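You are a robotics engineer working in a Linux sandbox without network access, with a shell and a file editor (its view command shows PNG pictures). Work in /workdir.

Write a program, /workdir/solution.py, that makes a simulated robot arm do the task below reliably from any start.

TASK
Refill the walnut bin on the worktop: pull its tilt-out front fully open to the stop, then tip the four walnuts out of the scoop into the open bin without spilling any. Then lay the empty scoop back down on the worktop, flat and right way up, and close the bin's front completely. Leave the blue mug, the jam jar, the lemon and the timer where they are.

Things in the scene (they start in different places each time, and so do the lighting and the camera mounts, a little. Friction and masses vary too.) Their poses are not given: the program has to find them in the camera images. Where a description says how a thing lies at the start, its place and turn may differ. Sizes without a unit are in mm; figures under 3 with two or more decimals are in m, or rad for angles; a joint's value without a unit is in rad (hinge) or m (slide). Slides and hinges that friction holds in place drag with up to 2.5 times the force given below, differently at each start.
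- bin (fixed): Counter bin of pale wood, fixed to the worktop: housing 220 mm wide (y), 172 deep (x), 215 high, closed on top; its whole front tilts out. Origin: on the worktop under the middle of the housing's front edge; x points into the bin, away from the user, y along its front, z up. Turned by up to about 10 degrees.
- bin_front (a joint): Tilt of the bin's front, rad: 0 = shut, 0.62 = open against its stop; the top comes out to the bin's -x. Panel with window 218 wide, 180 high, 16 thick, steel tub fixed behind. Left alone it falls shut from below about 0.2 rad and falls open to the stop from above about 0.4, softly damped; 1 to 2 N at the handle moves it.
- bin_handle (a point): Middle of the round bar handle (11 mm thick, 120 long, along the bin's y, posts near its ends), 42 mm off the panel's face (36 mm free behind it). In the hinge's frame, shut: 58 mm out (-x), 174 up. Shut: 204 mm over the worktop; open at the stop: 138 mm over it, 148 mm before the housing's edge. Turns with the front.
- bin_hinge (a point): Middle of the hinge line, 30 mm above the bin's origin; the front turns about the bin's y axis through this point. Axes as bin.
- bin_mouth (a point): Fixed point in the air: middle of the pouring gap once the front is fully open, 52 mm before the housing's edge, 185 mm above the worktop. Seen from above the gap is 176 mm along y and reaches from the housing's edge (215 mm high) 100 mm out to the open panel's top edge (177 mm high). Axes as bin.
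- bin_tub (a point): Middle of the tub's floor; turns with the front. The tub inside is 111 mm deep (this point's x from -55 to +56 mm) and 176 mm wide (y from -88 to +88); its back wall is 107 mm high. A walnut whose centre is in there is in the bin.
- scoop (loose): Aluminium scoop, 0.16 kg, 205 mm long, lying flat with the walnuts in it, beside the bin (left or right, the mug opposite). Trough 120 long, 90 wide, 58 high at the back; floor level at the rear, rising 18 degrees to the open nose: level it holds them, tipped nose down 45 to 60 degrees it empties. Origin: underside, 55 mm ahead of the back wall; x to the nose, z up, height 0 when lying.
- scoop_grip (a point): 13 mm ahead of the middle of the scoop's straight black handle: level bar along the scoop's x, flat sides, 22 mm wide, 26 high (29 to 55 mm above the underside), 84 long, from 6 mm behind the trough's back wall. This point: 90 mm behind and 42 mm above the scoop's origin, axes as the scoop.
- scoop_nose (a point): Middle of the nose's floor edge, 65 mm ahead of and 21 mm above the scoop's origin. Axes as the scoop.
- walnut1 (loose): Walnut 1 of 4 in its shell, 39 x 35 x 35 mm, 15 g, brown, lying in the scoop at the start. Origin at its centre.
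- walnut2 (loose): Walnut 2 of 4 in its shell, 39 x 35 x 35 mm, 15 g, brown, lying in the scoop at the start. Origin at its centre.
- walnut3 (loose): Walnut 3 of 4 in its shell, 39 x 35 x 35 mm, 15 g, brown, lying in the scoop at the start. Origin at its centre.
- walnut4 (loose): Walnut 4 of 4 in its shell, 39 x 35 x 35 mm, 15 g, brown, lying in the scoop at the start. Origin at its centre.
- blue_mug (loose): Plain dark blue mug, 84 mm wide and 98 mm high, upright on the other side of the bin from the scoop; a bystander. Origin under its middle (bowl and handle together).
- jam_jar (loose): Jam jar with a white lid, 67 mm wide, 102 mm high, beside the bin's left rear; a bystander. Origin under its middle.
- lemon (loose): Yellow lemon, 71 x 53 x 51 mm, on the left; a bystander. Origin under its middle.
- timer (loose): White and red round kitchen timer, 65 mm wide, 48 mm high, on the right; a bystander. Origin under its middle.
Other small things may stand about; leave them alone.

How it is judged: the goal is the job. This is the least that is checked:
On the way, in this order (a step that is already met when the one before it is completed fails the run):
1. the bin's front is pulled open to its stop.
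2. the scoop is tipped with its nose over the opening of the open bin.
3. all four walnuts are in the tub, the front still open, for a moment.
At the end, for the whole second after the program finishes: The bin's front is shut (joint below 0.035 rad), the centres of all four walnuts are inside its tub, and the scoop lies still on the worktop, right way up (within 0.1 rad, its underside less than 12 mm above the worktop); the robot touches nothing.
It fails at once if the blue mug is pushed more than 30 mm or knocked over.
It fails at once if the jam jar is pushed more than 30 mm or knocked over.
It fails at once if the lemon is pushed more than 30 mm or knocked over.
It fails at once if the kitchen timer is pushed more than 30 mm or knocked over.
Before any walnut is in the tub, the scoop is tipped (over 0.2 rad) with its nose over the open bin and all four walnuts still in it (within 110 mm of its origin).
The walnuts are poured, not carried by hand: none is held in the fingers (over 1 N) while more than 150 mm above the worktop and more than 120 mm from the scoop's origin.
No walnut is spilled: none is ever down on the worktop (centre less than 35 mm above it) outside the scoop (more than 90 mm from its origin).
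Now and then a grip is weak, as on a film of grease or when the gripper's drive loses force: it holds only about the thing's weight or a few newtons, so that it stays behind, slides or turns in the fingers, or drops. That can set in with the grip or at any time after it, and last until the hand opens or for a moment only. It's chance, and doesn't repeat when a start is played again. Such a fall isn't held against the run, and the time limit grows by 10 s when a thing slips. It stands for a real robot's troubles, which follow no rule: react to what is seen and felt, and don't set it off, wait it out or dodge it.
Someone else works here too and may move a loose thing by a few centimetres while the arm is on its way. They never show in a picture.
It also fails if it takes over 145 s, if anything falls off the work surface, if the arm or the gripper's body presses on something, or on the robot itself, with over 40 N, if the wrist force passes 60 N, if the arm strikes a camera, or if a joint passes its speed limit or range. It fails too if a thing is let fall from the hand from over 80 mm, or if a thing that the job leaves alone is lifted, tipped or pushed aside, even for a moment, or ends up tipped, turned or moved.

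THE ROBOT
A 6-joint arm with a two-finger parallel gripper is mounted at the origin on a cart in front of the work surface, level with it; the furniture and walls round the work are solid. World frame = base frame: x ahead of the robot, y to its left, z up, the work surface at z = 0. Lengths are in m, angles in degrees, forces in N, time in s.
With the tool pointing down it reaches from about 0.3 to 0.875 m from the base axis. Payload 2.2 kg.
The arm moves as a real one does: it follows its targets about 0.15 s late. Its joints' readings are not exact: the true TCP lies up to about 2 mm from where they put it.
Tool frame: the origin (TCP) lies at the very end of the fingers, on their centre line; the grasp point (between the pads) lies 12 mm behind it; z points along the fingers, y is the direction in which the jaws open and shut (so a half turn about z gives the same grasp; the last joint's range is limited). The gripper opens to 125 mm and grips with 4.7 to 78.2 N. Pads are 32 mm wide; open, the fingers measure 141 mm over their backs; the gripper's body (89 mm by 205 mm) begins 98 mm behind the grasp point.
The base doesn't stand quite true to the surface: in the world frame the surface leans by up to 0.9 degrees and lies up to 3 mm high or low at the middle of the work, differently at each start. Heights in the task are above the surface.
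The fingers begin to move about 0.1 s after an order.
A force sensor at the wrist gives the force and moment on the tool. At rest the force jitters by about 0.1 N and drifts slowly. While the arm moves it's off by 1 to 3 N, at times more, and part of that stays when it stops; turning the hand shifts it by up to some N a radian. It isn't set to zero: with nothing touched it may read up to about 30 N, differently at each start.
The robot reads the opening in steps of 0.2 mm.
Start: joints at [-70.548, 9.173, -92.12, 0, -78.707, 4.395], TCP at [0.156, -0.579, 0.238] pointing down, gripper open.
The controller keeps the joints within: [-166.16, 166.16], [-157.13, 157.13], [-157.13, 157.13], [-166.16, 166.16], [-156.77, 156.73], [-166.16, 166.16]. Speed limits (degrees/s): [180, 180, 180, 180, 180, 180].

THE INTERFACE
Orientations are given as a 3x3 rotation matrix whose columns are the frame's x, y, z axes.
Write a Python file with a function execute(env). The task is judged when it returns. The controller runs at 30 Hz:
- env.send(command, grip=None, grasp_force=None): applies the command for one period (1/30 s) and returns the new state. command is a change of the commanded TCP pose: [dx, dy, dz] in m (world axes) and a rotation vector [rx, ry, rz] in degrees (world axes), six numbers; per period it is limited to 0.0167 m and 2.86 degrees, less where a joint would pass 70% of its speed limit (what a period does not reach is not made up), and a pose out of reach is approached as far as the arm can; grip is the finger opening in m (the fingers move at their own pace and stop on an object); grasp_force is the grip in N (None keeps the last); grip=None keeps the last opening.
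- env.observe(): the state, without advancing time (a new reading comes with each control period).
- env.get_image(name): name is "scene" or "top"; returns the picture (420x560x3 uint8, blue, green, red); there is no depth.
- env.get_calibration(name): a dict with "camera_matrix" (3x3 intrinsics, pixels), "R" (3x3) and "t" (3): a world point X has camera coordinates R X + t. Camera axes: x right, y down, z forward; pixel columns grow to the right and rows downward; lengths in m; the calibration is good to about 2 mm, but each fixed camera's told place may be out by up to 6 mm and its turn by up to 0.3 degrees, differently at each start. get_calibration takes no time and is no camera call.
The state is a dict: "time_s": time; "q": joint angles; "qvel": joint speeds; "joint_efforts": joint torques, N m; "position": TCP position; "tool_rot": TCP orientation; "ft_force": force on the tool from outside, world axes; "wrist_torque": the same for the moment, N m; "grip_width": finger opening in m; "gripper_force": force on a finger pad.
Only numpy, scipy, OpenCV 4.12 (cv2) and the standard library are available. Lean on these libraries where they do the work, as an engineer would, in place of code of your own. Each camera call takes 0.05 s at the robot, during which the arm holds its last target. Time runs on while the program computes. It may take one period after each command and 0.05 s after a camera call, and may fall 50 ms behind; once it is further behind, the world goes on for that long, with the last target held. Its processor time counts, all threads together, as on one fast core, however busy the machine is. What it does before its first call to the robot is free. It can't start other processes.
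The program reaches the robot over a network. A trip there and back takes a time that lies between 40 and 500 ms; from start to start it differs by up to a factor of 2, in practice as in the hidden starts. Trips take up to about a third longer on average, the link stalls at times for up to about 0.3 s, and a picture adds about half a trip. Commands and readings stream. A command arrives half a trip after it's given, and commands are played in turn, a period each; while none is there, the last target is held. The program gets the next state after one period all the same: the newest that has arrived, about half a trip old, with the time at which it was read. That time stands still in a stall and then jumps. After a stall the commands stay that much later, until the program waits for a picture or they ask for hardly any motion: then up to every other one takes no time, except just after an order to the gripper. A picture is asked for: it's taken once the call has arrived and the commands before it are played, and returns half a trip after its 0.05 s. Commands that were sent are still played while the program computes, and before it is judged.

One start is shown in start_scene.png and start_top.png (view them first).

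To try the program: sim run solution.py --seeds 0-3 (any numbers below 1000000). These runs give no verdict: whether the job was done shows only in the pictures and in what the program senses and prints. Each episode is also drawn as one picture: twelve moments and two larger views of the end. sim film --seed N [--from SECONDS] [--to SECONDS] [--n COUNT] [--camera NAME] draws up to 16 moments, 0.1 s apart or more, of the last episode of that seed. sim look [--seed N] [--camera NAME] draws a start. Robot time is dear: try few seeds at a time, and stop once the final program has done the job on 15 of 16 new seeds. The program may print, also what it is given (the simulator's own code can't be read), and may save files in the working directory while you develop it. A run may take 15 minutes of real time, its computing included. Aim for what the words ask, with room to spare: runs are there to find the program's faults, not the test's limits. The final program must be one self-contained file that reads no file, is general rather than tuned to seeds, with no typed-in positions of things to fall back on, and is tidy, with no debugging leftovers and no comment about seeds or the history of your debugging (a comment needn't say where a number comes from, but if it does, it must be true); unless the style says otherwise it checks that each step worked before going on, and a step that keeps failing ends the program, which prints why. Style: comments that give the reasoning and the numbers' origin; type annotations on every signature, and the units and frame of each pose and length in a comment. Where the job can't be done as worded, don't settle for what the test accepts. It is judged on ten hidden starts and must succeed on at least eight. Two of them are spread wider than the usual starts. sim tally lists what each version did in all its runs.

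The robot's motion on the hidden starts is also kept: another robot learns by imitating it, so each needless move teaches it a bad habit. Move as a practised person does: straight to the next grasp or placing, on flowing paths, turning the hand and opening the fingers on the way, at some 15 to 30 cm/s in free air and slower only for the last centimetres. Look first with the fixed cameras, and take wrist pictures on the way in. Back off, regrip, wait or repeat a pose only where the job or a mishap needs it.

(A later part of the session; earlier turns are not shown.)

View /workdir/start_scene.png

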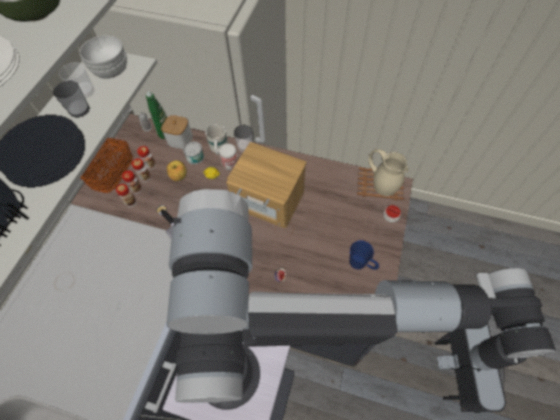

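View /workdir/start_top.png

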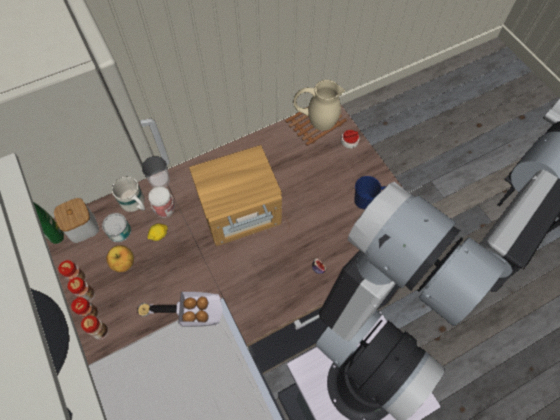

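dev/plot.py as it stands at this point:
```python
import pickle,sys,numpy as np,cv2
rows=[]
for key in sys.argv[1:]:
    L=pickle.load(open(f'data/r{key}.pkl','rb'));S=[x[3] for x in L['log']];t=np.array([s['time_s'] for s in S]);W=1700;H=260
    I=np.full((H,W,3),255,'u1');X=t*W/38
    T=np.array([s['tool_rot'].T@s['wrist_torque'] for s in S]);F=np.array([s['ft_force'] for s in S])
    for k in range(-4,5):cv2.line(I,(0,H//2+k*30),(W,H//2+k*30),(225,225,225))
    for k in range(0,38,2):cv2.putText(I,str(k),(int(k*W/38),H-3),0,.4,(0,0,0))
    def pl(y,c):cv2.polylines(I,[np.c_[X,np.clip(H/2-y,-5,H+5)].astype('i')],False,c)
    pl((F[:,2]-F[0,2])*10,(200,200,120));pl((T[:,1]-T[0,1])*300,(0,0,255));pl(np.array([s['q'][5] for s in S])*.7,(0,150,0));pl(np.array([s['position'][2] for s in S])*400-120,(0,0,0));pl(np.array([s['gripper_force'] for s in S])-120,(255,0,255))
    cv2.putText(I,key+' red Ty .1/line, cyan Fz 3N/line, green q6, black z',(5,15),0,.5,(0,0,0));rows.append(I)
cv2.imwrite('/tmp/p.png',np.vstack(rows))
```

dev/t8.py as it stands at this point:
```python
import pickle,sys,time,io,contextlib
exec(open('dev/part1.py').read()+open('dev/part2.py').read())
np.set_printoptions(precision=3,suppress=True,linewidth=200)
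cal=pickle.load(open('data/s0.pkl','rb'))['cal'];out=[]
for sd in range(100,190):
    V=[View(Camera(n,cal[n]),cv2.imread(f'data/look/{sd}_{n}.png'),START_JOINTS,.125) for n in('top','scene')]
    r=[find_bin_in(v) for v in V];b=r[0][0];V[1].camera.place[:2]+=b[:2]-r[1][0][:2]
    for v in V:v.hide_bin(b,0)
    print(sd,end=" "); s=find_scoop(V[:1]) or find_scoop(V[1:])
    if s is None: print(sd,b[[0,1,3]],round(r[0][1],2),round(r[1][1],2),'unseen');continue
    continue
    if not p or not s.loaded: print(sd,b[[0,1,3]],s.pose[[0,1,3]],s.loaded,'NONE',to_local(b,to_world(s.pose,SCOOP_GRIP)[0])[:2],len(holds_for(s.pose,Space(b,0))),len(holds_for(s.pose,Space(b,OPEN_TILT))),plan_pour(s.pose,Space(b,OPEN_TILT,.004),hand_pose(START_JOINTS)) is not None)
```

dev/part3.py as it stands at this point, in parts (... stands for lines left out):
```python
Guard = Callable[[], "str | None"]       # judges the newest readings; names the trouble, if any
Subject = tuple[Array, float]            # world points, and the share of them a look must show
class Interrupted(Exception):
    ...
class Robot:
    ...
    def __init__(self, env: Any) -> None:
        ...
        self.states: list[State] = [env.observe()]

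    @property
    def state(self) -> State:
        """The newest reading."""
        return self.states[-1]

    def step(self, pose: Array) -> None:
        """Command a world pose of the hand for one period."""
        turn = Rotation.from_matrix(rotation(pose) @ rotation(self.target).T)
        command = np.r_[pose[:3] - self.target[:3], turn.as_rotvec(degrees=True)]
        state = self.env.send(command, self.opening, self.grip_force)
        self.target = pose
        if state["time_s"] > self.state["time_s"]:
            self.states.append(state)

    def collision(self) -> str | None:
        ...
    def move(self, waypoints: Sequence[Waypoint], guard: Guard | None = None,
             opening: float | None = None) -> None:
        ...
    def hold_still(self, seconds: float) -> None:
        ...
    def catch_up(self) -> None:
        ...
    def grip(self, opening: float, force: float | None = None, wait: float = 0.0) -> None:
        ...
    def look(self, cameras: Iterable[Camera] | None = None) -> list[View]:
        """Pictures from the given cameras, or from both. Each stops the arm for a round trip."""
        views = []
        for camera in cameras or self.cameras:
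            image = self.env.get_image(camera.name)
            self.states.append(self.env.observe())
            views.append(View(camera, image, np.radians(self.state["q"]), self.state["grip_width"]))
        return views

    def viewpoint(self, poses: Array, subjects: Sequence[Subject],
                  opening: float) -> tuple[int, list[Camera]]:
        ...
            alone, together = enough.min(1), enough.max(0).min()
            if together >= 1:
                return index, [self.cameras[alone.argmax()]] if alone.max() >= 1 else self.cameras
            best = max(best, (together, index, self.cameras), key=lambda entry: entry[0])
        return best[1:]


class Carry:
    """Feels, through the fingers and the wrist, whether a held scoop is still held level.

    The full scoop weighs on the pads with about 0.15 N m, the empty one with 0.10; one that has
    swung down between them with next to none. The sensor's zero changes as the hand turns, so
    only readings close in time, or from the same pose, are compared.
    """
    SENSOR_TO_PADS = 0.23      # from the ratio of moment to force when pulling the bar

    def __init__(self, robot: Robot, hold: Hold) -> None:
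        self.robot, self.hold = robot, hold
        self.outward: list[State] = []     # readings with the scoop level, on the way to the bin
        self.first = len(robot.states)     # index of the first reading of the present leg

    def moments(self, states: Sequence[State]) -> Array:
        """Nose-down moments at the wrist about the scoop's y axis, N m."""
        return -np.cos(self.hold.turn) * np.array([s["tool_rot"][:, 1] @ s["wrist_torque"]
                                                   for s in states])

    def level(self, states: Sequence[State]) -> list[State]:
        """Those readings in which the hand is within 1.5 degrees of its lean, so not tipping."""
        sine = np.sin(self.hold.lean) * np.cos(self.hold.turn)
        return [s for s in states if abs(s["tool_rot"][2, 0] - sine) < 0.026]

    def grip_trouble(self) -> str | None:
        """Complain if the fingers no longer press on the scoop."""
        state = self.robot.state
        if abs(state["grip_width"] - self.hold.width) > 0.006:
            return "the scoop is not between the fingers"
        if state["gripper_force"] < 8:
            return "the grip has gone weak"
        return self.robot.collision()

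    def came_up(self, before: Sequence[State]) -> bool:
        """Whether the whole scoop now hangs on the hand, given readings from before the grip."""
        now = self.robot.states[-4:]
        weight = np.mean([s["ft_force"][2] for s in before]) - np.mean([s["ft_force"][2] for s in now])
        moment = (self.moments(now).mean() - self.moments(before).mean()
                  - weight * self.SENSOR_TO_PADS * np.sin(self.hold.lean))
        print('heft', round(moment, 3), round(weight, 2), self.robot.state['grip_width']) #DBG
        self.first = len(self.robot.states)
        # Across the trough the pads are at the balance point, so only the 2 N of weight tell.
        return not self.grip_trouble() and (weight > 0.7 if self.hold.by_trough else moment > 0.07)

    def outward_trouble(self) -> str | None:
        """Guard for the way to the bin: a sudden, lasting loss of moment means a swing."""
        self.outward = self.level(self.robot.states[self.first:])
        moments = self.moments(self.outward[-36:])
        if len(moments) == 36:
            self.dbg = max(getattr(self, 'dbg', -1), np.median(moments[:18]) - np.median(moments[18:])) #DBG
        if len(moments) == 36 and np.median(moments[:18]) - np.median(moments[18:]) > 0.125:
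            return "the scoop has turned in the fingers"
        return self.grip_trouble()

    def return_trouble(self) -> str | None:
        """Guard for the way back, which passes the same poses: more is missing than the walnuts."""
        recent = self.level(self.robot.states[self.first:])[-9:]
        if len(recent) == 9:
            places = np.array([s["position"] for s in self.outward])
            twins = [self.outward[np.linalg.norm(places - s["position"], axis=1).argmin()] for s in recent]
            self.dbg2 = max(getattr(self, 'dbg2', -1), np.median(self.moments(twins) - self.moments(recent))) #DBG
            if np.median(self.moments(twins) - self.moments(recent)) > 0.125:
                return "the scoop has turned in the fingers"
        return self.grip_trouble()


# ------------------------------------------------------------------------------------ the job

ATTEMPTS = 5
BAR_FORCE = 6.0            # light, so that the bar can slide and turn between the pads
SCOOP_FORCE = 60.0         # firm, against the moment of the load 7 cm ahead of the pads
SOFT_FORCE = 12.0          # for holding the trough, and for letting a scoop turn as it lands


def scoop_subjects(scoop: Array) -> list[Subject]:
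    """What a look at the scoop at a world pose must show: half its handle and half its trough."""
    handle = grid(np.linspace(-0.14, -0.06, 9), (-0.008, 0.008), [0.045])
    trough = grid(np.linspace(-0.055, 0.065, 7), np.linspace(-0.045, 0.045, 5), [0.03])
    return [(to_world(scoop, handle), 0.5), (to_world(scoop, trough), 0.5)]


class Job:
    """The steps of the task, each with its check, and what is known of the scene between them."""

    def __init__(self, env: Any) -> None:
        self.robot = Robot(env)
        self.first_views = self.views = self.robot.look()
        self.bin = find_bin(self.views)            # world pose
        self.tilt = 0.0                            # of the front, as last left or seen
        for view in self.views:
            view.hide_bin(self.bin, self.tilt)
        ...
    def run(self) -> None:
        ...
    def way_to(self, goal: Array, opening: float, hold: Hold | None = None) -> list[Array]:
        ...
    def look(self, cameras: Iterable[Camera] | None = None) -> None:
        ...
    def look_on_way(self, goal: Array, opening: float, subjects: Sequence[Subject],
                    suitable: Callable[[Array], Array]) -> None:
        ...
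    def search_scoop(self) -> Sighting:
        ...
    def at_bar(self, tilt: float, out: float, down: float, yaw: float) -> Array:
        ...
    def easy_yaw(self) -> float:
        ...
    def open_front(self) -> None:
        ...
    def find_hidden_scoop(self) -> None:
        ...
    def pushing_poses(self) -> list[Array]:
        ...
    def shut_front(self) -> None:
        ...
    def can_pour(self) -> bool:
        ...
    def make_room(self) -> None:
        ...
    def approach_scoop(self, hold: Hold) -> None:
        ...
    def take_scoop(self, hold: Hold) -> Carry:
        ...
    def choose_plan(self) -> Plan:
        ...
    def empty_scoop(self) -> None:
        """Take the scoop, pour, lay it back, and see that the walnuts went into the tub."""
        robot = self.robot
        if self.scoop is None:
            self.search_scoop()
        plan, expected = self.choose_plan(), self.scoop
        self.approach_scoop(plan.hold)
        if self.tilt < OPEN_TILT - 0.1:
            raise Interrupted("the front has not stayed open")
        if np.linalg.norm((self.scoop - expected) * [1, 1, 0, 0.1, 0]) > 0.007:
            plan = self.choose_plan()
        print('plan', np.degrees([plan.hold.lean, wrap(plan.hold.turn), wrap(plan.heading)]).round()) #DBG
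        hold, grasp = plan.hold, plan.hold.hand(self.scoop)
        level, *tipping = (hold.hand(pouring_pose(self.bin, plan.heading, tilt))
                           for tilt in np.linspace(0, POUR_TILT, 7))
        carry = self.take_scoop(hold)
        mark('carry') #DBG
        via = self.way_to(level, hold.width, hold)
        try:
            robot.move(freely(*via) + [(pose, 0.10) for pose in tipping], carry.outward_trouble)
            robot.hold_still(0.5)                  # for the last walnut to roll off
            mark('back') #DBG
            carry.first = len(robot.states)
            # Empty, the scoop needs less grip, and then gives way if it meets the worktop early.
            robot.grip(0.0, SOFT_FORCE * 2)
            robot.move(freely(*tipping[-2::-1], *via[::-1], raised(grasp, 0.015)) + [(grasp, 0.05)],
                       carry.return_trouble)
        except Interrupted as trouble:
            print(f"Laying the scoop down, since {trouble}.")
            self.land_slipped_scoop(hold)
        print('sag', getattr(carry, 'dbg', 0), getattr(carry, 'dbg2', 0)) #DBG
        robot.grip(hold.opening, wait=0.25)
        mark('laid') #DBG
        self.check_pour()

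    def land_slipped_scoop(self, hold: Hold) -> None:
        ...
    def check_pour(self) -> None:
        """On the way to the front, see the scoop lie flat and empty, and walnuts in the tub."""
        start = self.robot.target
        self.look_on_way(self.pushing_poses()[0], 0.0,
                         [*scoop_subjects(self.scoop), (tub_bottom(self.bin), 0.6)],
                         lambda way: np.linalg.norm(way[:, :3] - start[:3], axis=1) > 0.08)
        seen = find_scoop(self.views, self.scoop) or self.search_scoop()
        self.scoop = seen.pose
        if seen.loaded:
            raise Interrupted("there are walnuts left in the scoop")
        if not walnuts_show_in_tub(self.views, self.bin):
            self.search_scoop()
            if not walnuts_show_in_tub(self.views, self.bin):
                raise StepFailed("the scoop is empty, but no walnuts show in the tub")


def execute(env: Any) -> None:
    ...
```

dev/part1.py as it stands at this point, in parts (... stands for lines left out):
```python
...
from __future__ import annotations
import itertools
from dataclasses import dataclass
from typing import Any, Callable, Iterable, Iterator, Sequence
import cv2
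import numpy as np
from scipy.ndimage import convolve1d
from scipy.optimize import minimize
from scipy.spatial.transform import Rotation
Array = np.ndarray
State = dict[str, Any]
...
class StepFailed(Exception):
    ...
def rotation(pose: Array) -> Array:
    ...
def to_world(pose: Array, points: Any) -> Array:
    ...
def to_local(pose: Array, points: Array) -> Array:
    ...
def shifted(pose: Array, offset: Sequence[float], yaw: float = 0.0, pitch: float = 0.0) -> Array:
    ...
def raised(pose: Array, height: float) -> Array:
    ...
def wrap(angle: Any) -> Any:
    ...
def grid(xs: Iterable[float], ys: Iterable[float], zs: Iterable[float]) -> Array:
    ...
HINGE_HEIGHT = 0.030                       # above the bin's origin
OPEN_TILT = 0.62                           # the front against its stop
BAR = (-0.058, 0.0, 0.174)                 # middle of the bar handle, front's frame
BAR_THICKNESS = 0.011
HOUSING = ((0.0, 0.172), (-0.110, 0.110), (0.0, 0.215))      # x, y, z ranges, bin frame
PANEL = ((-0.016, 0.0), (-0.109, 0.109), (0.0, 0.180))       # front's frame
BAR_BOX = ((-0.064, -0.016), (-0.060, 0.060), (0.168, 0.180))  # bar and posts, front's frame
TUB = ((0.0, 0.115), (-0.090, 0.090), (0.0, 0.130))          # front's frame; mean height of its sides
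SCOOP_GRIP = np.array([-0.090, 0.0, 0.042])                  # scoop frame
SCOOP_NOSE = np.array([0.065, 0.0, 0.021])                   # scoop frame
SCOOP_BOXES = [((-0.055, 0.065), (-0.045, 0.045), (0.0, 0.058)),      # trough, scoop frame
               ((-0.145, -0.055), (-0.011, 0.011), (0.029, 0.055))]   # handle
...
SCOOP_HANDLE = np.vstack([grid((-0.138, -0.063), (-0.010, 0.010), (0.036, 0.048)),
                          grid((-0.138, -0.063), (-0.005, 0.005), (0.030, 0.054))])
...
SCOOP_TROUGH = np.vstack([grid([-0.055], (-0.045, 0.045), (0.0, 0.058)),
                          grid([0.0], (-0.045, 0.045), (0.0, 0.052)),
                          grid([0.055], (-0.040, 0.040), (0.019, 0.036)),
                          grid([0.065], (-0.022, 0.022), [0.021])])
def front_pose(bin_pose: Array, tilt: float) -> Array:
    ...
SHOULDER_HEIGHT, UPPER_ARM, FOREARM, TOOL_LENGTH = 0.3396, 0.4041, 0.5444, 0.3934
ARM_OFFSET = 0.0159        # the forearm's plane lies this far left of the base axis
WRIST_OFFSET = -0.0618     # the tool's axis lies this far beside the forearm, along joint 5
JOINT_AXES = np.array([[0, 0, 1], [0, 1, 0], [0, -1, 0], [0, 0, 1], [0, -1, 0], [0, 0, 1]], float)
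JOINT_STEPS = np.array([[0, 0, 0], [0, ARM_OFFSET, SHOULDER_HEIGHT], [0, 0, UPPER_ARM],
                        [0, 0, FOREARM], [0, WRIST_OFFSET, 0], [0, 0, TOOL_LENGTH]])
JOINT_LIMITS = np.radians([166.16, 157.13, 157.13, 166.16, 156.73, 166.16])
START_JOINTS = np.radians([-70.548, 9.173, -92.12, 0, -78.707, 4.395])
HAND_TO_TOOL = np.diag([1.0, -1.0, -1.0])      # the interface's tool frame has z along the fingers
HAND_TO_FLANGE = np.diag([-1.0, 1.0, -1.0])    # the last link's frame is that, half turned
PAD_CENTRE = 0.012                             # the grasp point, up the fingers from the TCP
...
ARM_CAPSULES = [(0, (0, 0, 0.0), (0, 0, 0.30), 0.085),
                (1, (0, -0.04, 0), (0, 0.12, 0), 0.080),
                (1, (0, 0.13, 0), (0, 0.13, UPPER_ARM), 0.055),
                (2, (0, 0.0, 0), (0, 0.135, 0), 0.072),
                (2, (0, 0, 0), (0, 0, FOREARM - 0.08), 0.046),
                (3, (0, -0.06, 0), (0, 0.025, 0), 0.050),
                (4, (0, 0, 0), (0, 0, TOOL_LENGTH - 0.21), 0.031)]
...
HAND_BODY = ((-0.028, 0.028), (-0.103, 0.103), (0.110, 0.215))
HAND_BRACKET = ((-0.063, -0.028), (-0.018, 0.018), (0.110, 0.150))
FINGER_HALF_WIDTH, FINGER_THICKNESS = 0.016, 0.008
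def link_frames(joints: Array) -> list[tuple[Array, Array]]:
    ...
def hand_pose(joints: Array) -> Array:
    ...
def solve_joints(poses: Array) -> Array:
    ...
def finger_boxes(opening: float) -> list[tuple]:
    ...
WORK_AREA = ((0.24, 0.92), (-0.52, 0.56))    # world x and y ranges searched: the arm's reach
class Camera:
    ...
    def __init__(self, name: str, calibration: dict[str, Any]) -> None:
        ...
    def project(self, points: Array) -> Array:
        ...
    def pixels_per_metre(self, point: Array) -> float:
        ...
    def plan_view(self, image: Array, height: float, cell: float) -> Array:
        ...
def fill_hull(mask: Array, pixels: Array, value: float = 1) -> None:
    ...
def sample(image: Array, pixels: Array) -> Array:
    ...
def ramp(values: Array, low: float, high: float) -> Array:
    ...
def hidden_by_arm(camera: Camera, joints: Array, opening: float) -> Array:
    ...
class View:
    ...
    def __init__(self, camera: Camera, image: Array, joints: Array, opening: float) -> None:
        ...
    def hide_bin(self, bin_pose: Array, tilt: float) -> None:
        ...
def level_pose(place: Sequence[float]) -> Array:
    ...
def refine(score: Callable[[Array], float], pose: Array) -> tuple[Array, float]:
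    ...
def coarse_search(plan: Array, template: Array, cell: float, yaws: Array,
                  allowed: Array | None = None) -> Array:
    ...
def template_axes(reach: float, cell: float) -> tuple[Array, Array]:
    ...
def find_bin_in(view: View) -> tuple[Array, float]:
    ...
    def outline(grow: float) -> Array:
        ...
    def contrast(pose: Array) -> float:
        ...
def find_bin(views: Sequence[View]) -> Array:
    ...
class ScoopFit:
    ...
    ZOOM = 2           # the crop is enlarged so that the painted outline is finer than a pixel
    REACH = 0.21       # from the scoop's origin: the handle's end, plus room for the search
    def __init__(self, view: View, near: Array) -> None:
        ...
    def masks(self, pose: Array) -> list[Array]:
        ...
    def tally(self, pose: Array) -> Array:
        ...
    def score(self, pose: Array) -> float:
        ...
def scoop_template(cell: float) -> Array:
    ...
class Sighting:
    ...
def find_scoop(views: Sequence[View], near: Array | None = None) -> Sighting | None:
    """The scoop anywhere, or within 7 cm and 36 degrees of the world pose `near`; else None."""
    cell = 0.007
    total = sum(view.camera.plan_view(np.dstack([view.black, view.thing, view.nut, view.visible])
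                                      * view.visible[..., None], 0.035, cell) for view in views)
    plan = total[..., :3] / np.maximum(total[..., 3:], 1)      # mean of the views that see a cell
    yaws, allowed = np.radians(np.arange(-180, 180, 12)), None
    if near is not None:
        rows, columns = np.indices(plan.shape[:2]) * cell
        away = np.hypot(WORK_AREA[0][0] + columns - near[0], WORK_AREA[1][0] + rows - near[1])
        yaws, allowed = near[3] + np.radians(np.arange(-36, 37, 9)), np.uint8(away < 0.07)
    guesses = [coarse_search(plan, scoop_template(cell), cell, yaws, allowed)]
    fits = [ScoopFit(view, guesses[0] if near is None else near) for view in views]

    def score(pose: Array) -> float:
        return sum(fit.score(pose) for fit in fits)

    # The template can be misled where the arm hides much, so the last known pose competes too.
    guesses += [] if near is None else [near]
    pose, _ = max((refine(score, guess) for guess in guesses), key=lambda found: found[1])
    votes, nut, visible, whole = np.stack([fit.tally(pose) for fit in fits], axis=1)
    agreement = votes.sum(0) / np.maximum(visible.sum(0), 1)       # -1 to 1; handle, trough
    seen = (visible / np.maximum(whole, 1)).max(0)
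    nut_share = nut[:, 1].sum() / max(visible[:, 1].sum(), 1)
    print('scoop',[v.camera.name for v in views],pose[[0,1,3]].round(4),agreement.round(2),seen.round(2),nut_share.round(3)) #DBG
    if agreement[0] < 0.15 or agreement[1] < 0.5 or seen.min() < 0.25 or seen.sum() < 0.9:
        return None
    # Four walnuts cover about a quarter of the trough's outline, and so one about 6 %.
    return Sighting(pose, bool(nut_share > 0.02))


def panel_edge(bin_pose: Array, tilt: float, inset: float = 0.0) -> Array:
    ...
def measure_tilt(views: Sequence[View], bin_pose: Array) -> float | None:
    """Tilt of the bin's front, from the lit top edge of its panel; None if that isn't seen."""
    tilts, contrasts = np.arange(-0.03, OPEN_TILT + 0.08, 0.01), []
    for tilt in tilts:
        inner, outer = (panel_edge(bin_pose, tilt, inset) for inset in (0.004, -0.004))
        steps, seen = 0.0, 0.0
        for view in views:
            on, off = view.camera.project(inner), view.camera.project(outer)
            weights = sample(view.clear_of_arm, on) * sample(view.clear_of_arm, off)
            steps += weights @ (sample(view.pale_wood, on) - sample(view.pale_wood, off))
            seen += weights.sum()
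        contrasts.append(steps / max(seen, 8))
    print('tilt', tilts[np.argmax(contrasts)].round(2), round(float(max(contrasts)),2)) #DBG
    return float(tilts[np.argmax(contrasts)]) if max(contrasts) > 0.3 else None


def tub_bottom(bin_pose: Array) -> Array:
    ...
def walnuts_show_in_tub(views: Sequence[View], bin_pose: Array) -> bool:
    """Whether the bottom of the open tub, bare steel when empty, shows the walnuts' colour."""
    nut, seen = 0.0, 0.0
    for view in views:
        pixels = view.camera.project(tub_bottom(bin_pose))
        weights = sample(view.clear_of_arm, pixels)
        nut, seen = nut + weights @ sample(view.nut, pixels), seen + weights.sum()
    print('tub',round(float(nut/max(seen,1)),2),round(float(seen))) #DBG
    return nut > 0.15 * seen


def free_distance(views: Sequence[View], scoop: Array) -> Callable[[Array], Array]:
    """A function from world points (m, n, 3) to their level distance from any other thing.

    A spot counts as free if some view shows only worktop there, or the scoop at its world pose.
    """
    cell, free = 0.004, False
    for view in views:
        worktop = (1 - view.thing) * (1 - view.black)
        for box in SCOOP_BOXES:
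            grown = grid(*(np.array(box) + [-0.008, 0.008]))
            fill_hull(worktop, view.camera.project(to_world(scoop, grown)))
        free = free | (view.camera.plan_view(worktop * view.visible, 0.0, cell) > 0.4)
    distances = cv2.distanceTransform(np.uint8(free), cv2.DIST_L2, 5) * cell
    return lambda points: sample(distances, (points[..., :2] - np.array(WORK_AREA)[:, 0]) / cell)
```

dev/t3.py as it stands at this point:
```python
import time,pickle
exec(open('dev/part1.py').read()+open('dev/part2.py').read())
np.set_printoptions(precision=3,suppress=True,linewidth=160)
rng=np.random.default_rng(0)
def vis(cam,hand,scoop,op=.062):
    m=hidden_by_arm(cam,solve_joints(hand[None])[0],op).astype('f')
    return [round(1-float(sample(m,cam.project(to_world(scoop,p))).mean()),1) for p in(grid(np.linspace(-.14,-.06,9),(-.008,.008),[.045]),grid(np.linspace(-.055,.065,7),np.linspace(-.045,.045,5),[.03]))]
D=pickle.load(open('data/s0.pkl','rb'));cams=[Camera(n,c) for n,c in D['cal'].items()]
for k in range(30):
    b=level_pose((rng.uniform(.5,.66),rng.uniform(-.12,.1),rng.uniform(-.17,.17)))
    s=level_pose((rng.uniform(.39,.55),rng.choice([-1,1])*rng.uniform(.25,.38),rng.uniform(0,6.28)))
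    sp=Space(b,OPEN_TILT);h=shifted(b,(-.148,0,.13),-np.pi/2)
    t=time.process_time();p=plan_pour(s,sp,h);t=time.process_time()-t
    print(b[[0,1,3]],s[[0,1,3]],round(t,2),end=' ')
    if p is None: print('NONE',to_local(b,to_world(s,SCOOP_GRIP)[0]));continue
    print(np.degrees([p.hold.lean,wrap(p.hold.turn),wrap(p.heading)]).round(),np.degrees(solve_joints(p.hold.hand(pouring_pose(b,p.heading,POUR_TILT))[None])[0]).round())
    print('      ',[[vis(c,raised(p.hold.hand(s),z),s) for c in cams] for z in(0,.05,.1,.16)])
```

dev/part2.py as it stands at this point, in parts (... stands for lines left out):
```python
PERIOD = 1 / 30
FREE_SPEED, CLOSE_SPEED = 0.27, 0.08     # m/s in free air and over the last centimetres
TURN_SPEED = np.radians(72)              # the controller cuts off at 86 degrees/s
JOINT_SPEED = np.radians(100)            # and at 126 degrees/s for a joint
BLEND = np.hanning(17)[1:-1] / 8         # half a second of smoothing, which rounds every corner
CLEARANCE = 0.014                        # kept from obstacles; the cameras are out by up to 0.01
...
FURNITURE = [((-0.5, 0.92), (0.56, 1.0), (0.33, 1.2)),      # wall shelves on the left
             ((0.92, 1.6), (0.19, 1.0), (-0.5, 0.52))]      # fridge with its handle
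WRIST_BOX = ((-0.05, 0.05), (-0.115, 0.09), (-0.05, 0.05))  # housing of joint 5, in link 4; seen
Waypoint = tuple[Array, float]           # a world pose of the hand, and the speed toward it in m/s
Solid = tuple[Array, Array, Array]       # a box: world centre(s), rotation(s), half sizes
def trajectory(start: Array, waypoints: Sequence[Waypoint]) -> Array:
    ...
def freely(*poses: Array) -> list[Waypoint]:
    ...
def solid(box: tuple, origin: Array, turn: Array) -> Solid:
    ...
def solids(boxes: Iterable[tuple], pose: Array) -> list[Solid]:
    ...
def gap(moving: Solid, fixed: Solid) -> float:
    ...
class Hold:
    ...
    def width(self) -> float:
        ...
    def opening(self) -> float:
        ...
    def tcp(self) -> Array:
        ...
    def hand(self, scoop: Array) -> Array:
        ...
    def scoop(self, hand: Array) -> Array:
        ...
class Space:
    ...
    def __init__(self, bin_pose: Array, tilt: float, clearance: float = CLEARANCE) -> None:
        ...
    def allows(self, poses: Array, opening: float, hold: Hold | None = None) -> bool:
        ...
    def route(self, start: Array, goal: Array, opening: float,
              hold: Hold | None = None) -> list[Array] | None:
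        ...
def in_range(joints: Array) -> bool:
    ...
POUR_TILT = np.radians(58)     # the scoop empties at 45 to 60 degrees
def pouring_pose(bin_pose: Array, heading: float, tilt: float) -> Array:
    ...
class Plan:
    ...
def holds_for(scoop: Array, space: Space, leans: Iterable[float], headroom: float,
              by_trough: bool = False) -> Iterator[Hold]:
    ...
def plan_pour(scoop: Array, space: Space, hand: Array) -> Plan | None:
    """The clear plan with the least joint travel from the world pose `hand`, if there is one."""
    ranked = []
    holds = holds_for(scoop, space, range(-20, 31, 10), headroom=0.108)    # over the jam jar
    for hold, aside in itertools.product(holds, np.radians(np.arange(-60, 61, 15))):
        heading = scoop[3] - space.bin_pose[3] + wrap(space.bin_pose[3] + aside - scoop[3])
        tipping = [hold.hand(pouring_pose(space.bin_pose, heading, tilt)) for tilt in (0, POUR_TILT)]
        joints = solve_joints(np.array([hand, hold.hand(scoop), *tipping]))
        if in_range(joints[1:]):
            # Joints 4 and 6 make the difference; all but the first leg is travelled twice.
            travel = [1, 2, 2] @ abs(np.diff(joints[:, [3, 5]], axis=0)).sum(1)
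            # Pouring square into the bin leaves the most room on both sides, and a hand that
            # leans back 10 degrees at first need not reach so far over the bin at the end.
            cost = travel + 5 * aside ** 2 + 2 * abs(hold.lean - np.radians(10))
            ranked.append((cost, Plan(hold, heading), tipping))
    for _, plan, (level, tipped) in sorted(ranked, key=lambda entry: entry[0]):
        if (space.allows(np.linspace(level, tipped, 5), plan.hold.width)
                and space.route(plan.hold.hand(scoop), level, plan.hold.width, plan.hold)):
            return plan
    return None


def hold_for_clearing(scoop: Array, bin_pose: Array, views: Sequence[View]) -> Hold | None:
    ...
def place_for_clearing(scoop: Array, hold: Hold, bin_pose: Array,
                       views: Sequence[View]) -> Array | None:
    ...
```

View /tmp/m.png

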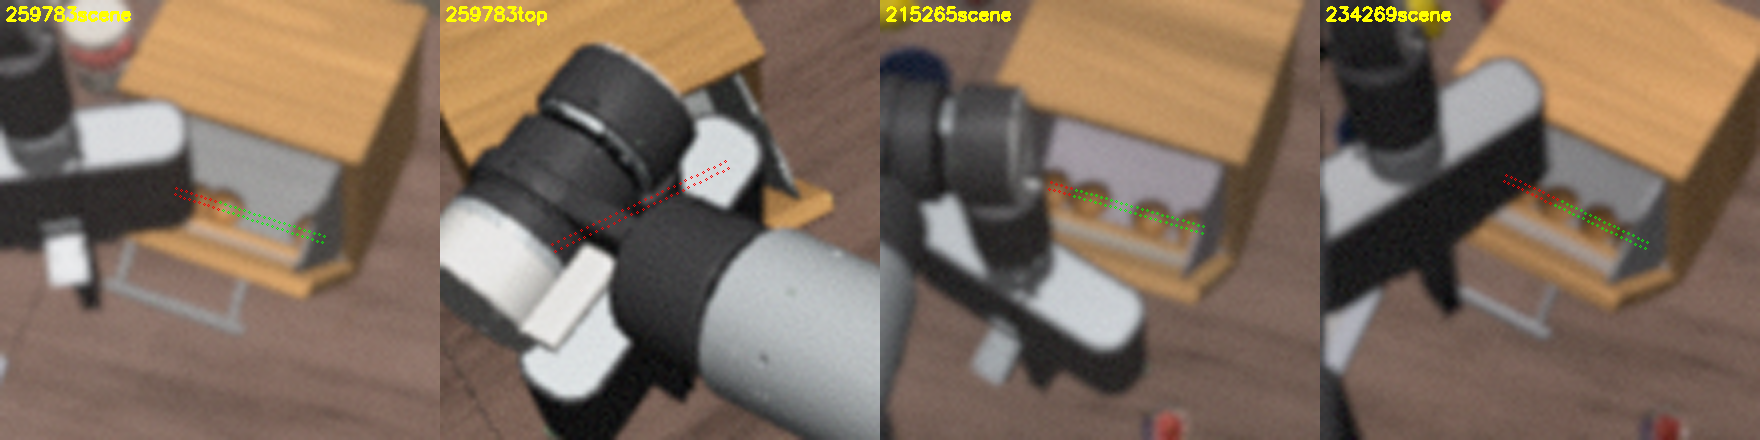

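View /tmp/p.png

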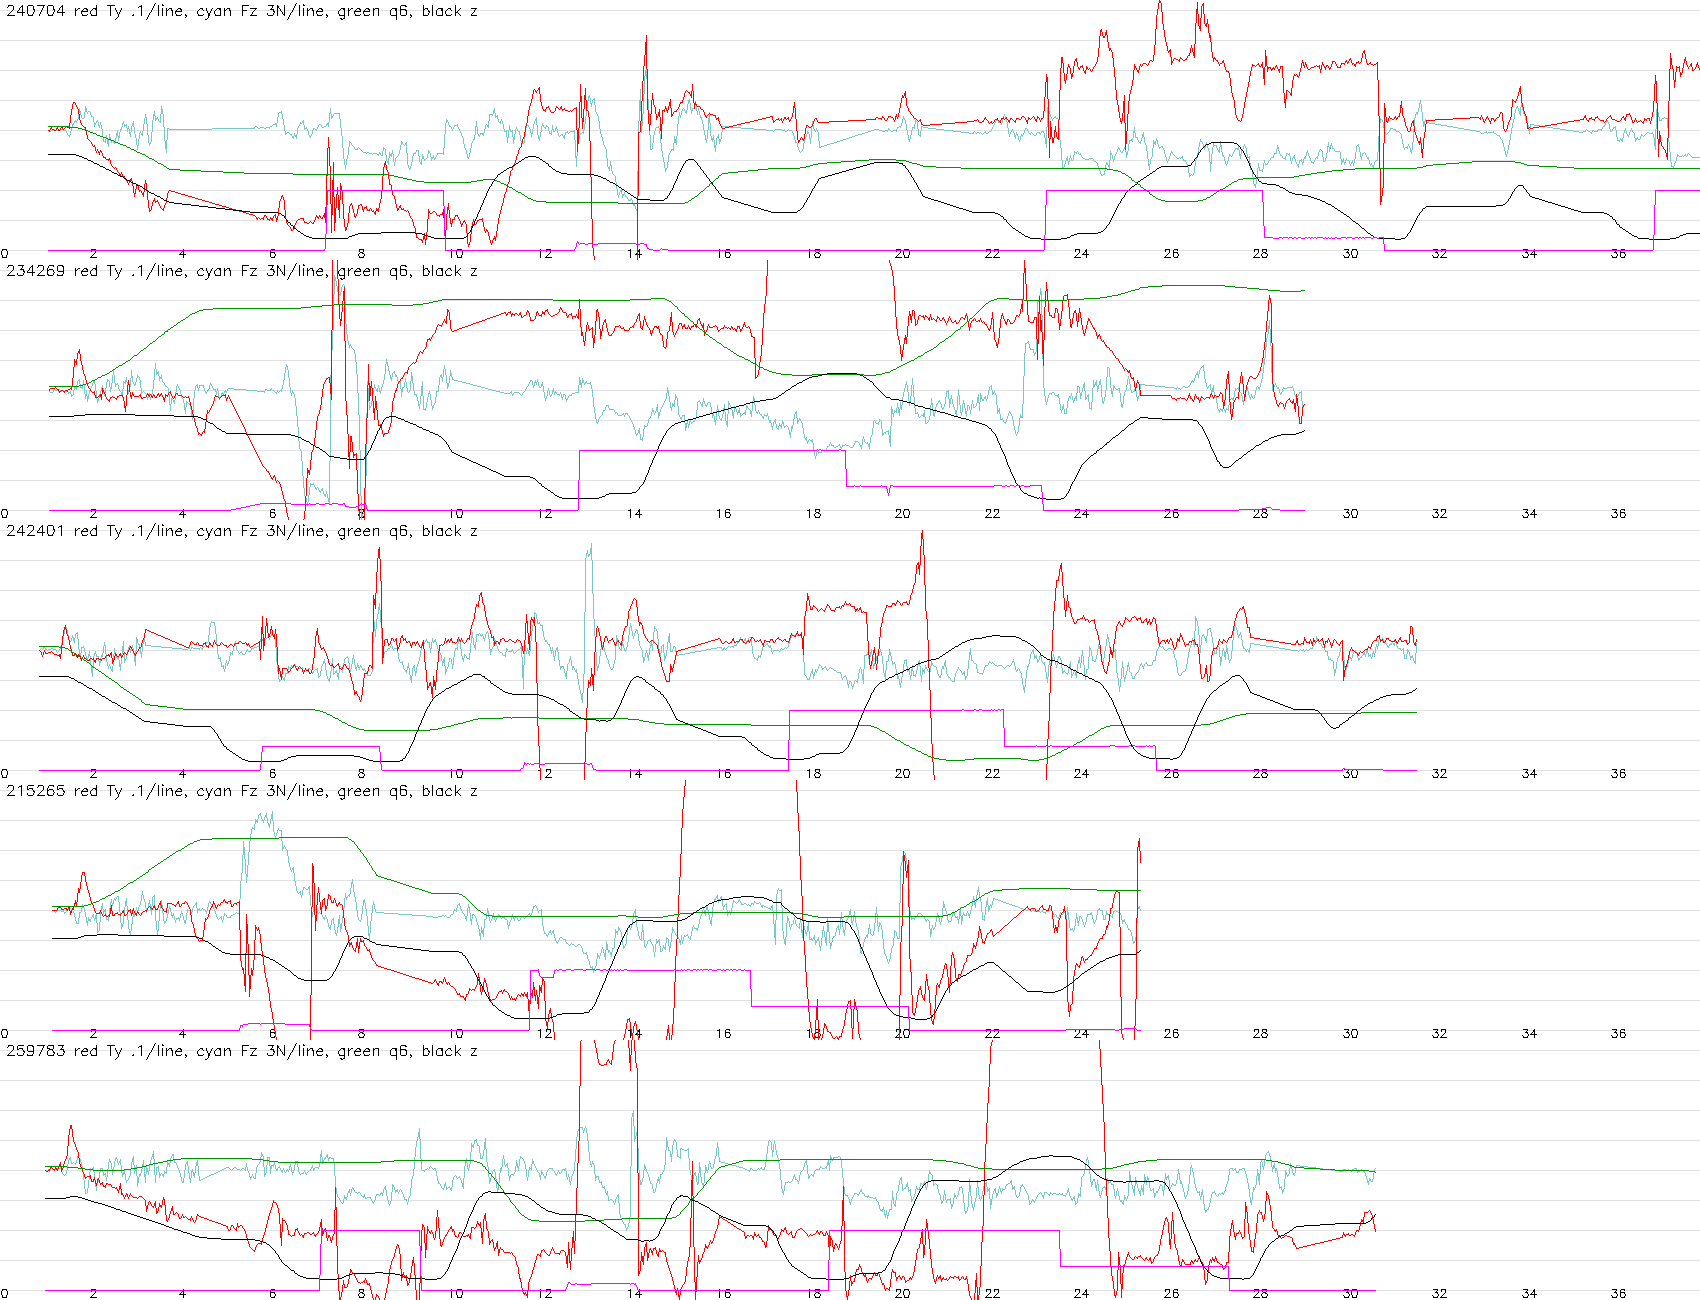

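```bash
cd /workdir; cat > dev/t11.py <<'E'
import pickle,sys,numpy as np,cv2
from scipy.ndimage import uniform_filter1d as U
rows=[]
for key in sys.argv[1:]:
    L=pickle.load(open(f'data/r{key}.pkl','rb'));S=[x[3] for x in L['log']];S=[s for a,s in zip(S,S[1:]) if s['time_s']>a['time_s']]
    t=np.array([s['time_s'] for s in S]);W=1700;H=200
    I=np.full((H,W,3),255,'u1');X=t*W/38
    R=np.array([s['tool_rot'] for s in S]);M=np.array([s['tool_rot'][:,1]@s['wrist_torque'] for s in S]);P=np.array([s['position'] for s in S])-R[:,:,2]*.1
    A=np.gradient(np.gradient(P,t,axis=0),t,axis=0);ax=np.einsum('ni,ni->n',A+[0,0,9.81],R[:,:,0])
    ok=np.array([s['gripper_force']<1 or s['gripper_force']>20 for s in S])
    k=np.polyfit(U(ax,7)[ok],U(M,7)[ok],1)[0];print(key,k)
    for j in range(-3,4):cv2.line(I,(0,H//2+j*30),(W,H//2+j*30),(225,225,225))
    def pl(y,c):cv2.polylines(I,[np.c_[X,np.clip(H/2-y,-5,H+5)].astype('i')],False,c)
    pl((M-M[0])*300,(200,200,255));C=U(M+.24*ax,9);pl((C-C[0])*300,(255,0,0));pl(np.array([s['gripper_force'] for s in S])-95,(255,0,255));rows.append(I)
cv2.imwrite('/tmp/p.png',np.vstack(rows))
E
python3 dev/t11.py 240704 234269 242401 215265 259783 245832 255034
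cat > dev/t12.py <<'E'
import pickle,sys,glob
exec(open('dev/part1.py').read())
for f in glob.glob('data/r*.pkl'):
    L=pickle.load(open(f,'rb'));C={n:Camera(n,c) for n,c in L['cal'].items()}
    if not L['marks']:continue
    V=[View(C[n],I,np.radians(s['q']),s['grip_width']) for n,I,s,k in L['im']];b=find_bin(V[:2]);k0=[k for k,m in L['marks'] if m in('carry','lift')][0];r=[]
    for v,(n,I,s,k) in list(zip(V,L['im']))[2:]:
        p=v.camera.project(tub_bottom(b));w=sample(v.clear_of_arm,p)
        if w.sum()>10:r.append(f"{'pre' if k<=k0 else 'post'} {n} {w@sample(v.nut,p):.1f}/{w.sum():.0f}")
    print(f,r)
E
python3 dev/t12.py
```

View /tmp/p.png

```text
240704 -0.16613257335529957
234269 -0.1899175785624374
242401 -0.1980417448588604
215265 -0.23083881823116748
259783 -0.21500952150205474
245832 -0.2065003000326669
255034 -0.25421182687818356
data/r256210.pkl ['pre top 0.0/62', 'post scene 25.1/46']
data/r259783.pkl ['pre top 0.0/11', 'pre scene 0.0/62', 'post scene 5.0/43', 'post scene 0.8/23']
data/r215265.pkl ['pre top 0.0/62', 'post scene 21.4/52']
data/r231269.pkl ['pre top 0.0/62', 'post top 31.5/49', 'post top 2.6/27']
data/r234269.pkl ['pre scene 2.7/38', 'pre top 0.0/62', 'post scene 21.7/40', 'post scene 2.2/49']
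data/r255034.pkl ['pre scene 0.0/62', 'pre top 0.0/62', 'post scene 20.7/44']
data/r242401.pkl ['pre top 2.7/62', 'pre top 0.0/62', 'post scene 9.0/16', 'post top 20.7/45', 'post top 3.3/54']
data/r254067.pkl ['post top 30.0/49', 'post scene 3.7/39']
data/r247408.pkl ['pre scene 0.7/31', 'post top 37.6/46', 'post top 0.4/21']
data/r245832.pkl ['pre scene 1.2/62', 'pre scene 0.0/62', 'post scene 27.9/37', 'post scene 0.9/17']
data/r256447.pkl ['pre scene 0.0/48', 'pre top 0.0/16', 'pre scene 0.0/62', 'pre top 0.0/62', 'pre scene 0.0/62', 'pre top 0.0/62', 'post scene 22.0/58', 'post top 15.4/27', 'post scene 35.7/48', 'post top 10.8/16', 'post scene 0.4/61', 'post top 0.2/34']
data/r264563.pkl ['pre scene 0.0/62', 'pre top 0.0/37', 'post scene 34.7/62']
data/r257669.pkl ['pre top 0.0/54', 'post scene 39.7/46', 'post top 3.2/19']
data/r240704.pkl ['pre top 2.8/62', 'pre scene 0.0/11', 'pre top 0.0/62', 'pre top 0.0/62', 'pre top 0.0/62', 'post top 0.0/51', 'post top 0.0/62', 'post scene 0.0/12', 'post top 0.0/52', 'post top 0.0/62', 'post scene 0.0/12', 'post top 0.0/51', 'post top 0.0/62', 'post scene 0.0/10', 'post top 0.0/50']
```

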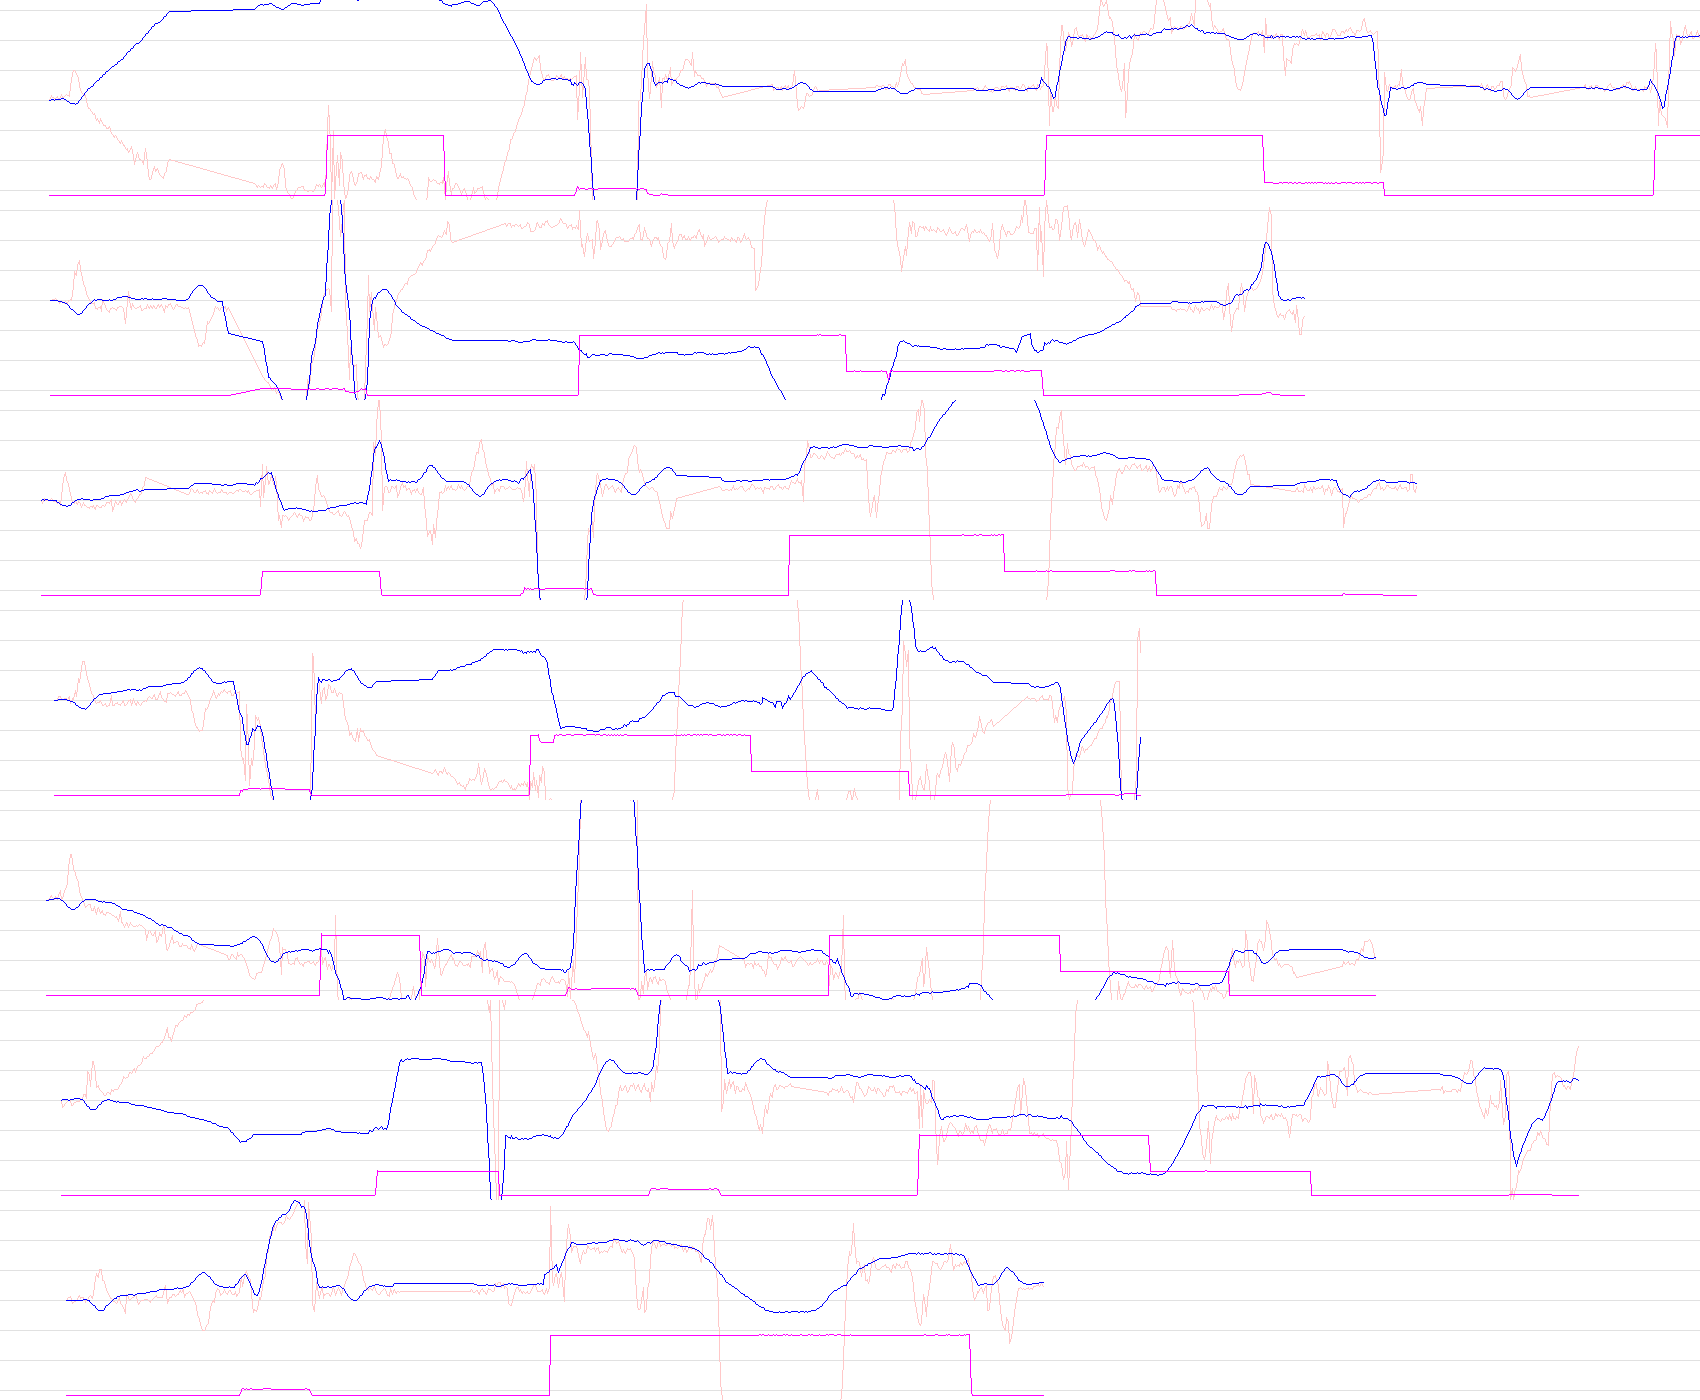

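```bash
cd /workdir; python3 - <<'E'
s=open('dev/part3.py').read()
a=s.index("class Carry:");b=s.index("# ------------------------------------------------------------------------------------ the job")
s=s[:a]+'''class Carry:
    """Feels, through the fingers and the wrist, whether a held scoop is still held level.

    The full scoop turns on the pads with about 0.15 N m and the empty one with 0.10; one that has
    swung down between them with next to none. The sensor's zero creeps as the hand turns, so only
    readings close in time, or from the same pose, are compared.
    """
    SENSOR_TO_PADS = 0.23      # m; from the ratio of moment to force when pulling the bar
    HAND_UNBALANCE = 0.23      # kg m; mass times lever of the hand, from moments while tipping

    def __init__(self, robot: Robot, hold: Hold) -> None:
        self.robot, self.hold = robot, hold
        self.load = 0.15                   # moment on the pads at lift-off, N m
        self.first = len(robot.states)     # index of the first reading of the present leg
        self.outward = np.zeros((0, 3)), np.zeros(0)     # world places and moments of the way out

    def moments(self, states: Sequence[State]) -> Array:
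        """Nose-down moments at the wrist about the scoop's y axis, N m."""
        return -np.cos(self.hold.turn) * np.array([s["tool_rot"][:, 1] @ s["wrist_torque"]
                                                   for s in states])

    def leg(self) -> tuple[Array, Array]:
        """World places (n, 3) and moments (n) of the present leg's readings with the hand level.

        In a corner the hand's own inertia gives as much moment as the scoop, so it is taken out.
        """
        states = self.robot.states[self.first:]
        if len(states) < 9:
            return np.zeros((0, 3)), np.zeros(0)
        times, places, turns = (np.array([s[key] for s in states])
                                for key in ("time_s", "position", "tool_rot"))
        acceleration = np.gradient(np.gradient(places, times, axis=0), times, axis=0)
        forward = turns[:, :, 0] * np.cos(self.hold.turn)
        inertia = self.HAND_UNBALANCE * np.sum((acceleration + [0, 0, 9.81]) * forward, axis=1)
        moments = np.convolve(self.moments(states) - inertia, np.ones(5) / 5, "same")
        level = abs(forward[:, 2] - np.sin(self.hold.lean)) < np.radians(4)
        level[:4] = level[-4:] = False     # the ends lack neighbours to differentiate and average
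        return places[level], moments[level]

    def grip_trouble(self) -> str | None:
        """Complain if the fingers no longer press on the scoop, or if something is hit."""
        state = self.robot.state
        if abs(state["grip_width"] - self.hold.width) > 0.006:
            return "the scoop is not between the fingers"
        if max(s["gripper_force"] for s in self.robot.states[-3:]) < 8:
            return "the grip has gone weak"
        return self.robot.collision()

    def came_up(self, before: Sequence[State]) -> bool:
        """Whether the whole scoop now hangs on the hand, given readings from before the grip."""
        now = self.robot.states[-4:]
        weight = np.mean([s["ft_force"][2] for s in before]) - np.mean([s["ft_force"][2] for s in now])
        moment = (self.moments(now).mean() - self.moments(before).mean()
                  - weight * self.SENSOR_TO_PADS * np.sin(self.hold.lean))
        print('heft', round(moment, 3), round(weight, 2), self.robot.state['grip_width']) #DBG
        self.load, self.first = max(moment, 0.12), len(self.robot.states)
        # Across the trough the pads are near the balance point, so only the 2 N of weight tell.
        return not self.grip_trouble() and (weight > 0.7 if self.hold.by_trough else moment > 0.06)

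    def outward_trouble(self) -> str | None:
        """Guard for the way to the bin: a sudden loss of most of the moment means a swing."""
        _, moments = self.outward = self.leg()
        lost = np.median(moments[-24:-12]) - np.median(moments[-6:]) if len(moments) > 15 else 0
        self.dbg = max(getattr(self, 'dbg', -1), lost / self.load) #DBG
        return "the scoop has turned in the fingers" if lost > 0.7 * self.load else self.grip_trouble()

    def turn_back(self) -> None:
        """Begin the way back."""
        self.first = len(self.robot.states)

    def return_trouble(self) -> str | None:
        """Guard for the way back, which passes the same poses: more is missing than the walnuts."""
        (places, moments), (old_places, old_moments) = self.leg(), self.outward
        if len(moments) >= 6 and len(old_moments):
            twins = np.linalg.norm(places[-6:, None] - old_places, axis=2).argmin(1)
            # The walnuts' 0.6 N also acted on the lever that a leaning hand has about the sensor.
            lost = (np.median(old_moments[twins] - moments[-6:])
                    - 0.6 * self.SENSOR_TO_PADS * np.sin(self.hold.lean))
            self.dbg2 = max(getattr(self, 'dbg2', -1), lost / self.load) #DBG
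            if lost > 0.75 * self.load:
                return "the scoop has turned in the fingers"
        return self.grip_trouble()


'''+s[b:]
s=s.replace("carry.first = len(robot.states)","carry.turn_back()")
s=s.replace("(tub_bottom(self.bin), 0.6)","(tub_bottom(self.bin), 0.8)")
s=s.replace('''        seen = find_scoop(self.views, self.scoop) or self.search_scoop()
''','''        in_tub = walnuts_show_in_tub(self.views, self.bin)
        seen = find_scoop(self.views, self.scoop) or self.search_scoop()
''').replace('''        if not walnuts_show_in_tub(self.views, self.bin):
            self.search_scoop()
            if not walnuts_show_in_tub(self.views, self.bin):
                raise''','''        if not in_tub:
            raise''')
s=s.replace('''            self.states.append(self.env.observe())
''','''            self.note(self.env.observe())
''').replace('''        state = self.env.send(command, self.opening, self.grip_force)
        self.target = pose
        if state["time_s"] > self.state["time_s"]:
            self.states.append(state)
''','''        self.note(self.env.send(command, self.opening, self.grip_force))
        self.target = pose
''').replace('''    def step(self, pose''','''    def note(self, state: State) -> None:
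        """Keep a reading, unless it is only the last one again because the link has stalled."""
        if state["time_s"] > self.state["time_s"]:
            self.states.append(state)

    def step(self, pose''')
open('dev/part3.py','w').write(s)
s=open('dev/part1.py').read()
a=s.index("    nut, seen = 0.0, 0.0");b=s.index("def free_distance")
s=s[:a]+'''    nut = 0.0
    for view in views:
        pixels = view.camera.project(tub_bottom(bin_pose))
        nut += sample(view.clear_of_arm, pixels) @ sample(view.nut, pixels)
    print('tub',round(float(nut),1)) #DBG
    return nut > 2         # one walnut in full view covers about ten of the points


'''+s[b:]
s=s.replace("    tilts, contrasts = np.arange(-0.03, OPEN_TILT + 0.08, 0.01), []","    # It can rest only near its two ends, and in between the window's frame would mislead.\n    tilts, contrasts = np.r_[-0.03:0.2:0.01, 0.5:OPEN_TILT + 0.08:0.01], []")
s=s.replace("    if agreement[0] < 0.15 or agreement[1] < 0.5 or","    # Near the last known pose there is little to mistake for it, so a fainter handle will do.\n    if agreement[0] < (0.1 if near is None else -0.2) or agreement[1] < 0.55 or")
open('dev/part1.py','w').write(s)
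s=open('dev/part2.py').read()
s=s.replace("2 * abs(hold.lean - np.radians(10))","2 * abs(hold.lean - np.radians(10)) + (hold.lean < 0)")
open('dev/part2.py','w').write(s)
E
cat > dev/t13.py <<'E'
import pickle,sys,glob
exec(open('dev/part1.py').read()+open('dev/part2.py').read()+open('dev/part3.py').read())
class R:
    def collision(s):return None
    state=property(lambda s:s.states[-1])
for f in sorted(glob.glob('data/r*.pkl')):
    L=pickle.load(open(f,'rb'));M={}
    for k,m in L['marks']:M.setdefault(m,k)
    if 'carry' not in M:continue
    r=R();r.states=[L['log'][M['carry']-1][3]];Rr=r.state['tool_rot']
    later=L['log'][M.get('back',M['carry'])-2][3]['tool_rot'];turn=0 if later[2,0]<Rr[2,0] else np.pi
    lean=np.arcsin(Rr[2,0]*np.cos(turn));c=Carry(r,Hold(lean,turn));c.load=.14
    for k in range(M['carry'],M['laid']-8):
        s=L['log'][k][3]
        if s['time_s']>r.state['time_s']:r.states.append(s)
        if k==M.get('back'):c.turn_back()
        t=c.outward_trouble() if k<M.get('back',1e9) else c.return_trouble()
        if t:print('  ',t,s['time_s']);break
    print(f,round(np.degrees(lean)),round(c.dbg,2),round(getattr(c,'dbg2',0),2))
E
python3 dev/t13.py
```

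```text
data/r215265.pkl 10 0.33 0.35
data/r231269.pkl 0 0.21 0.33
data/r234269.pkl -10 0.14 0.38
data/r240704.pkl 0 0.19 0
data/r242401.pkl 0 0.07 0.36
data/r245832.pkl 0 0.1 0.37
   the scoop has turned in the fingers 14.0583
data/r247408.pkl 10 0.72 0
data/r254067.pkl 0 0.19 0.39
data/r255034.pkl 0 0.13 0.4
data/r256210.pkl 0 0.13 0.37
data/r257669.pkl 0 0.12 0.36
data/r259783.pkl 0 0.11 0.34
data/r264563.pkl 0 0.11 0.44
```

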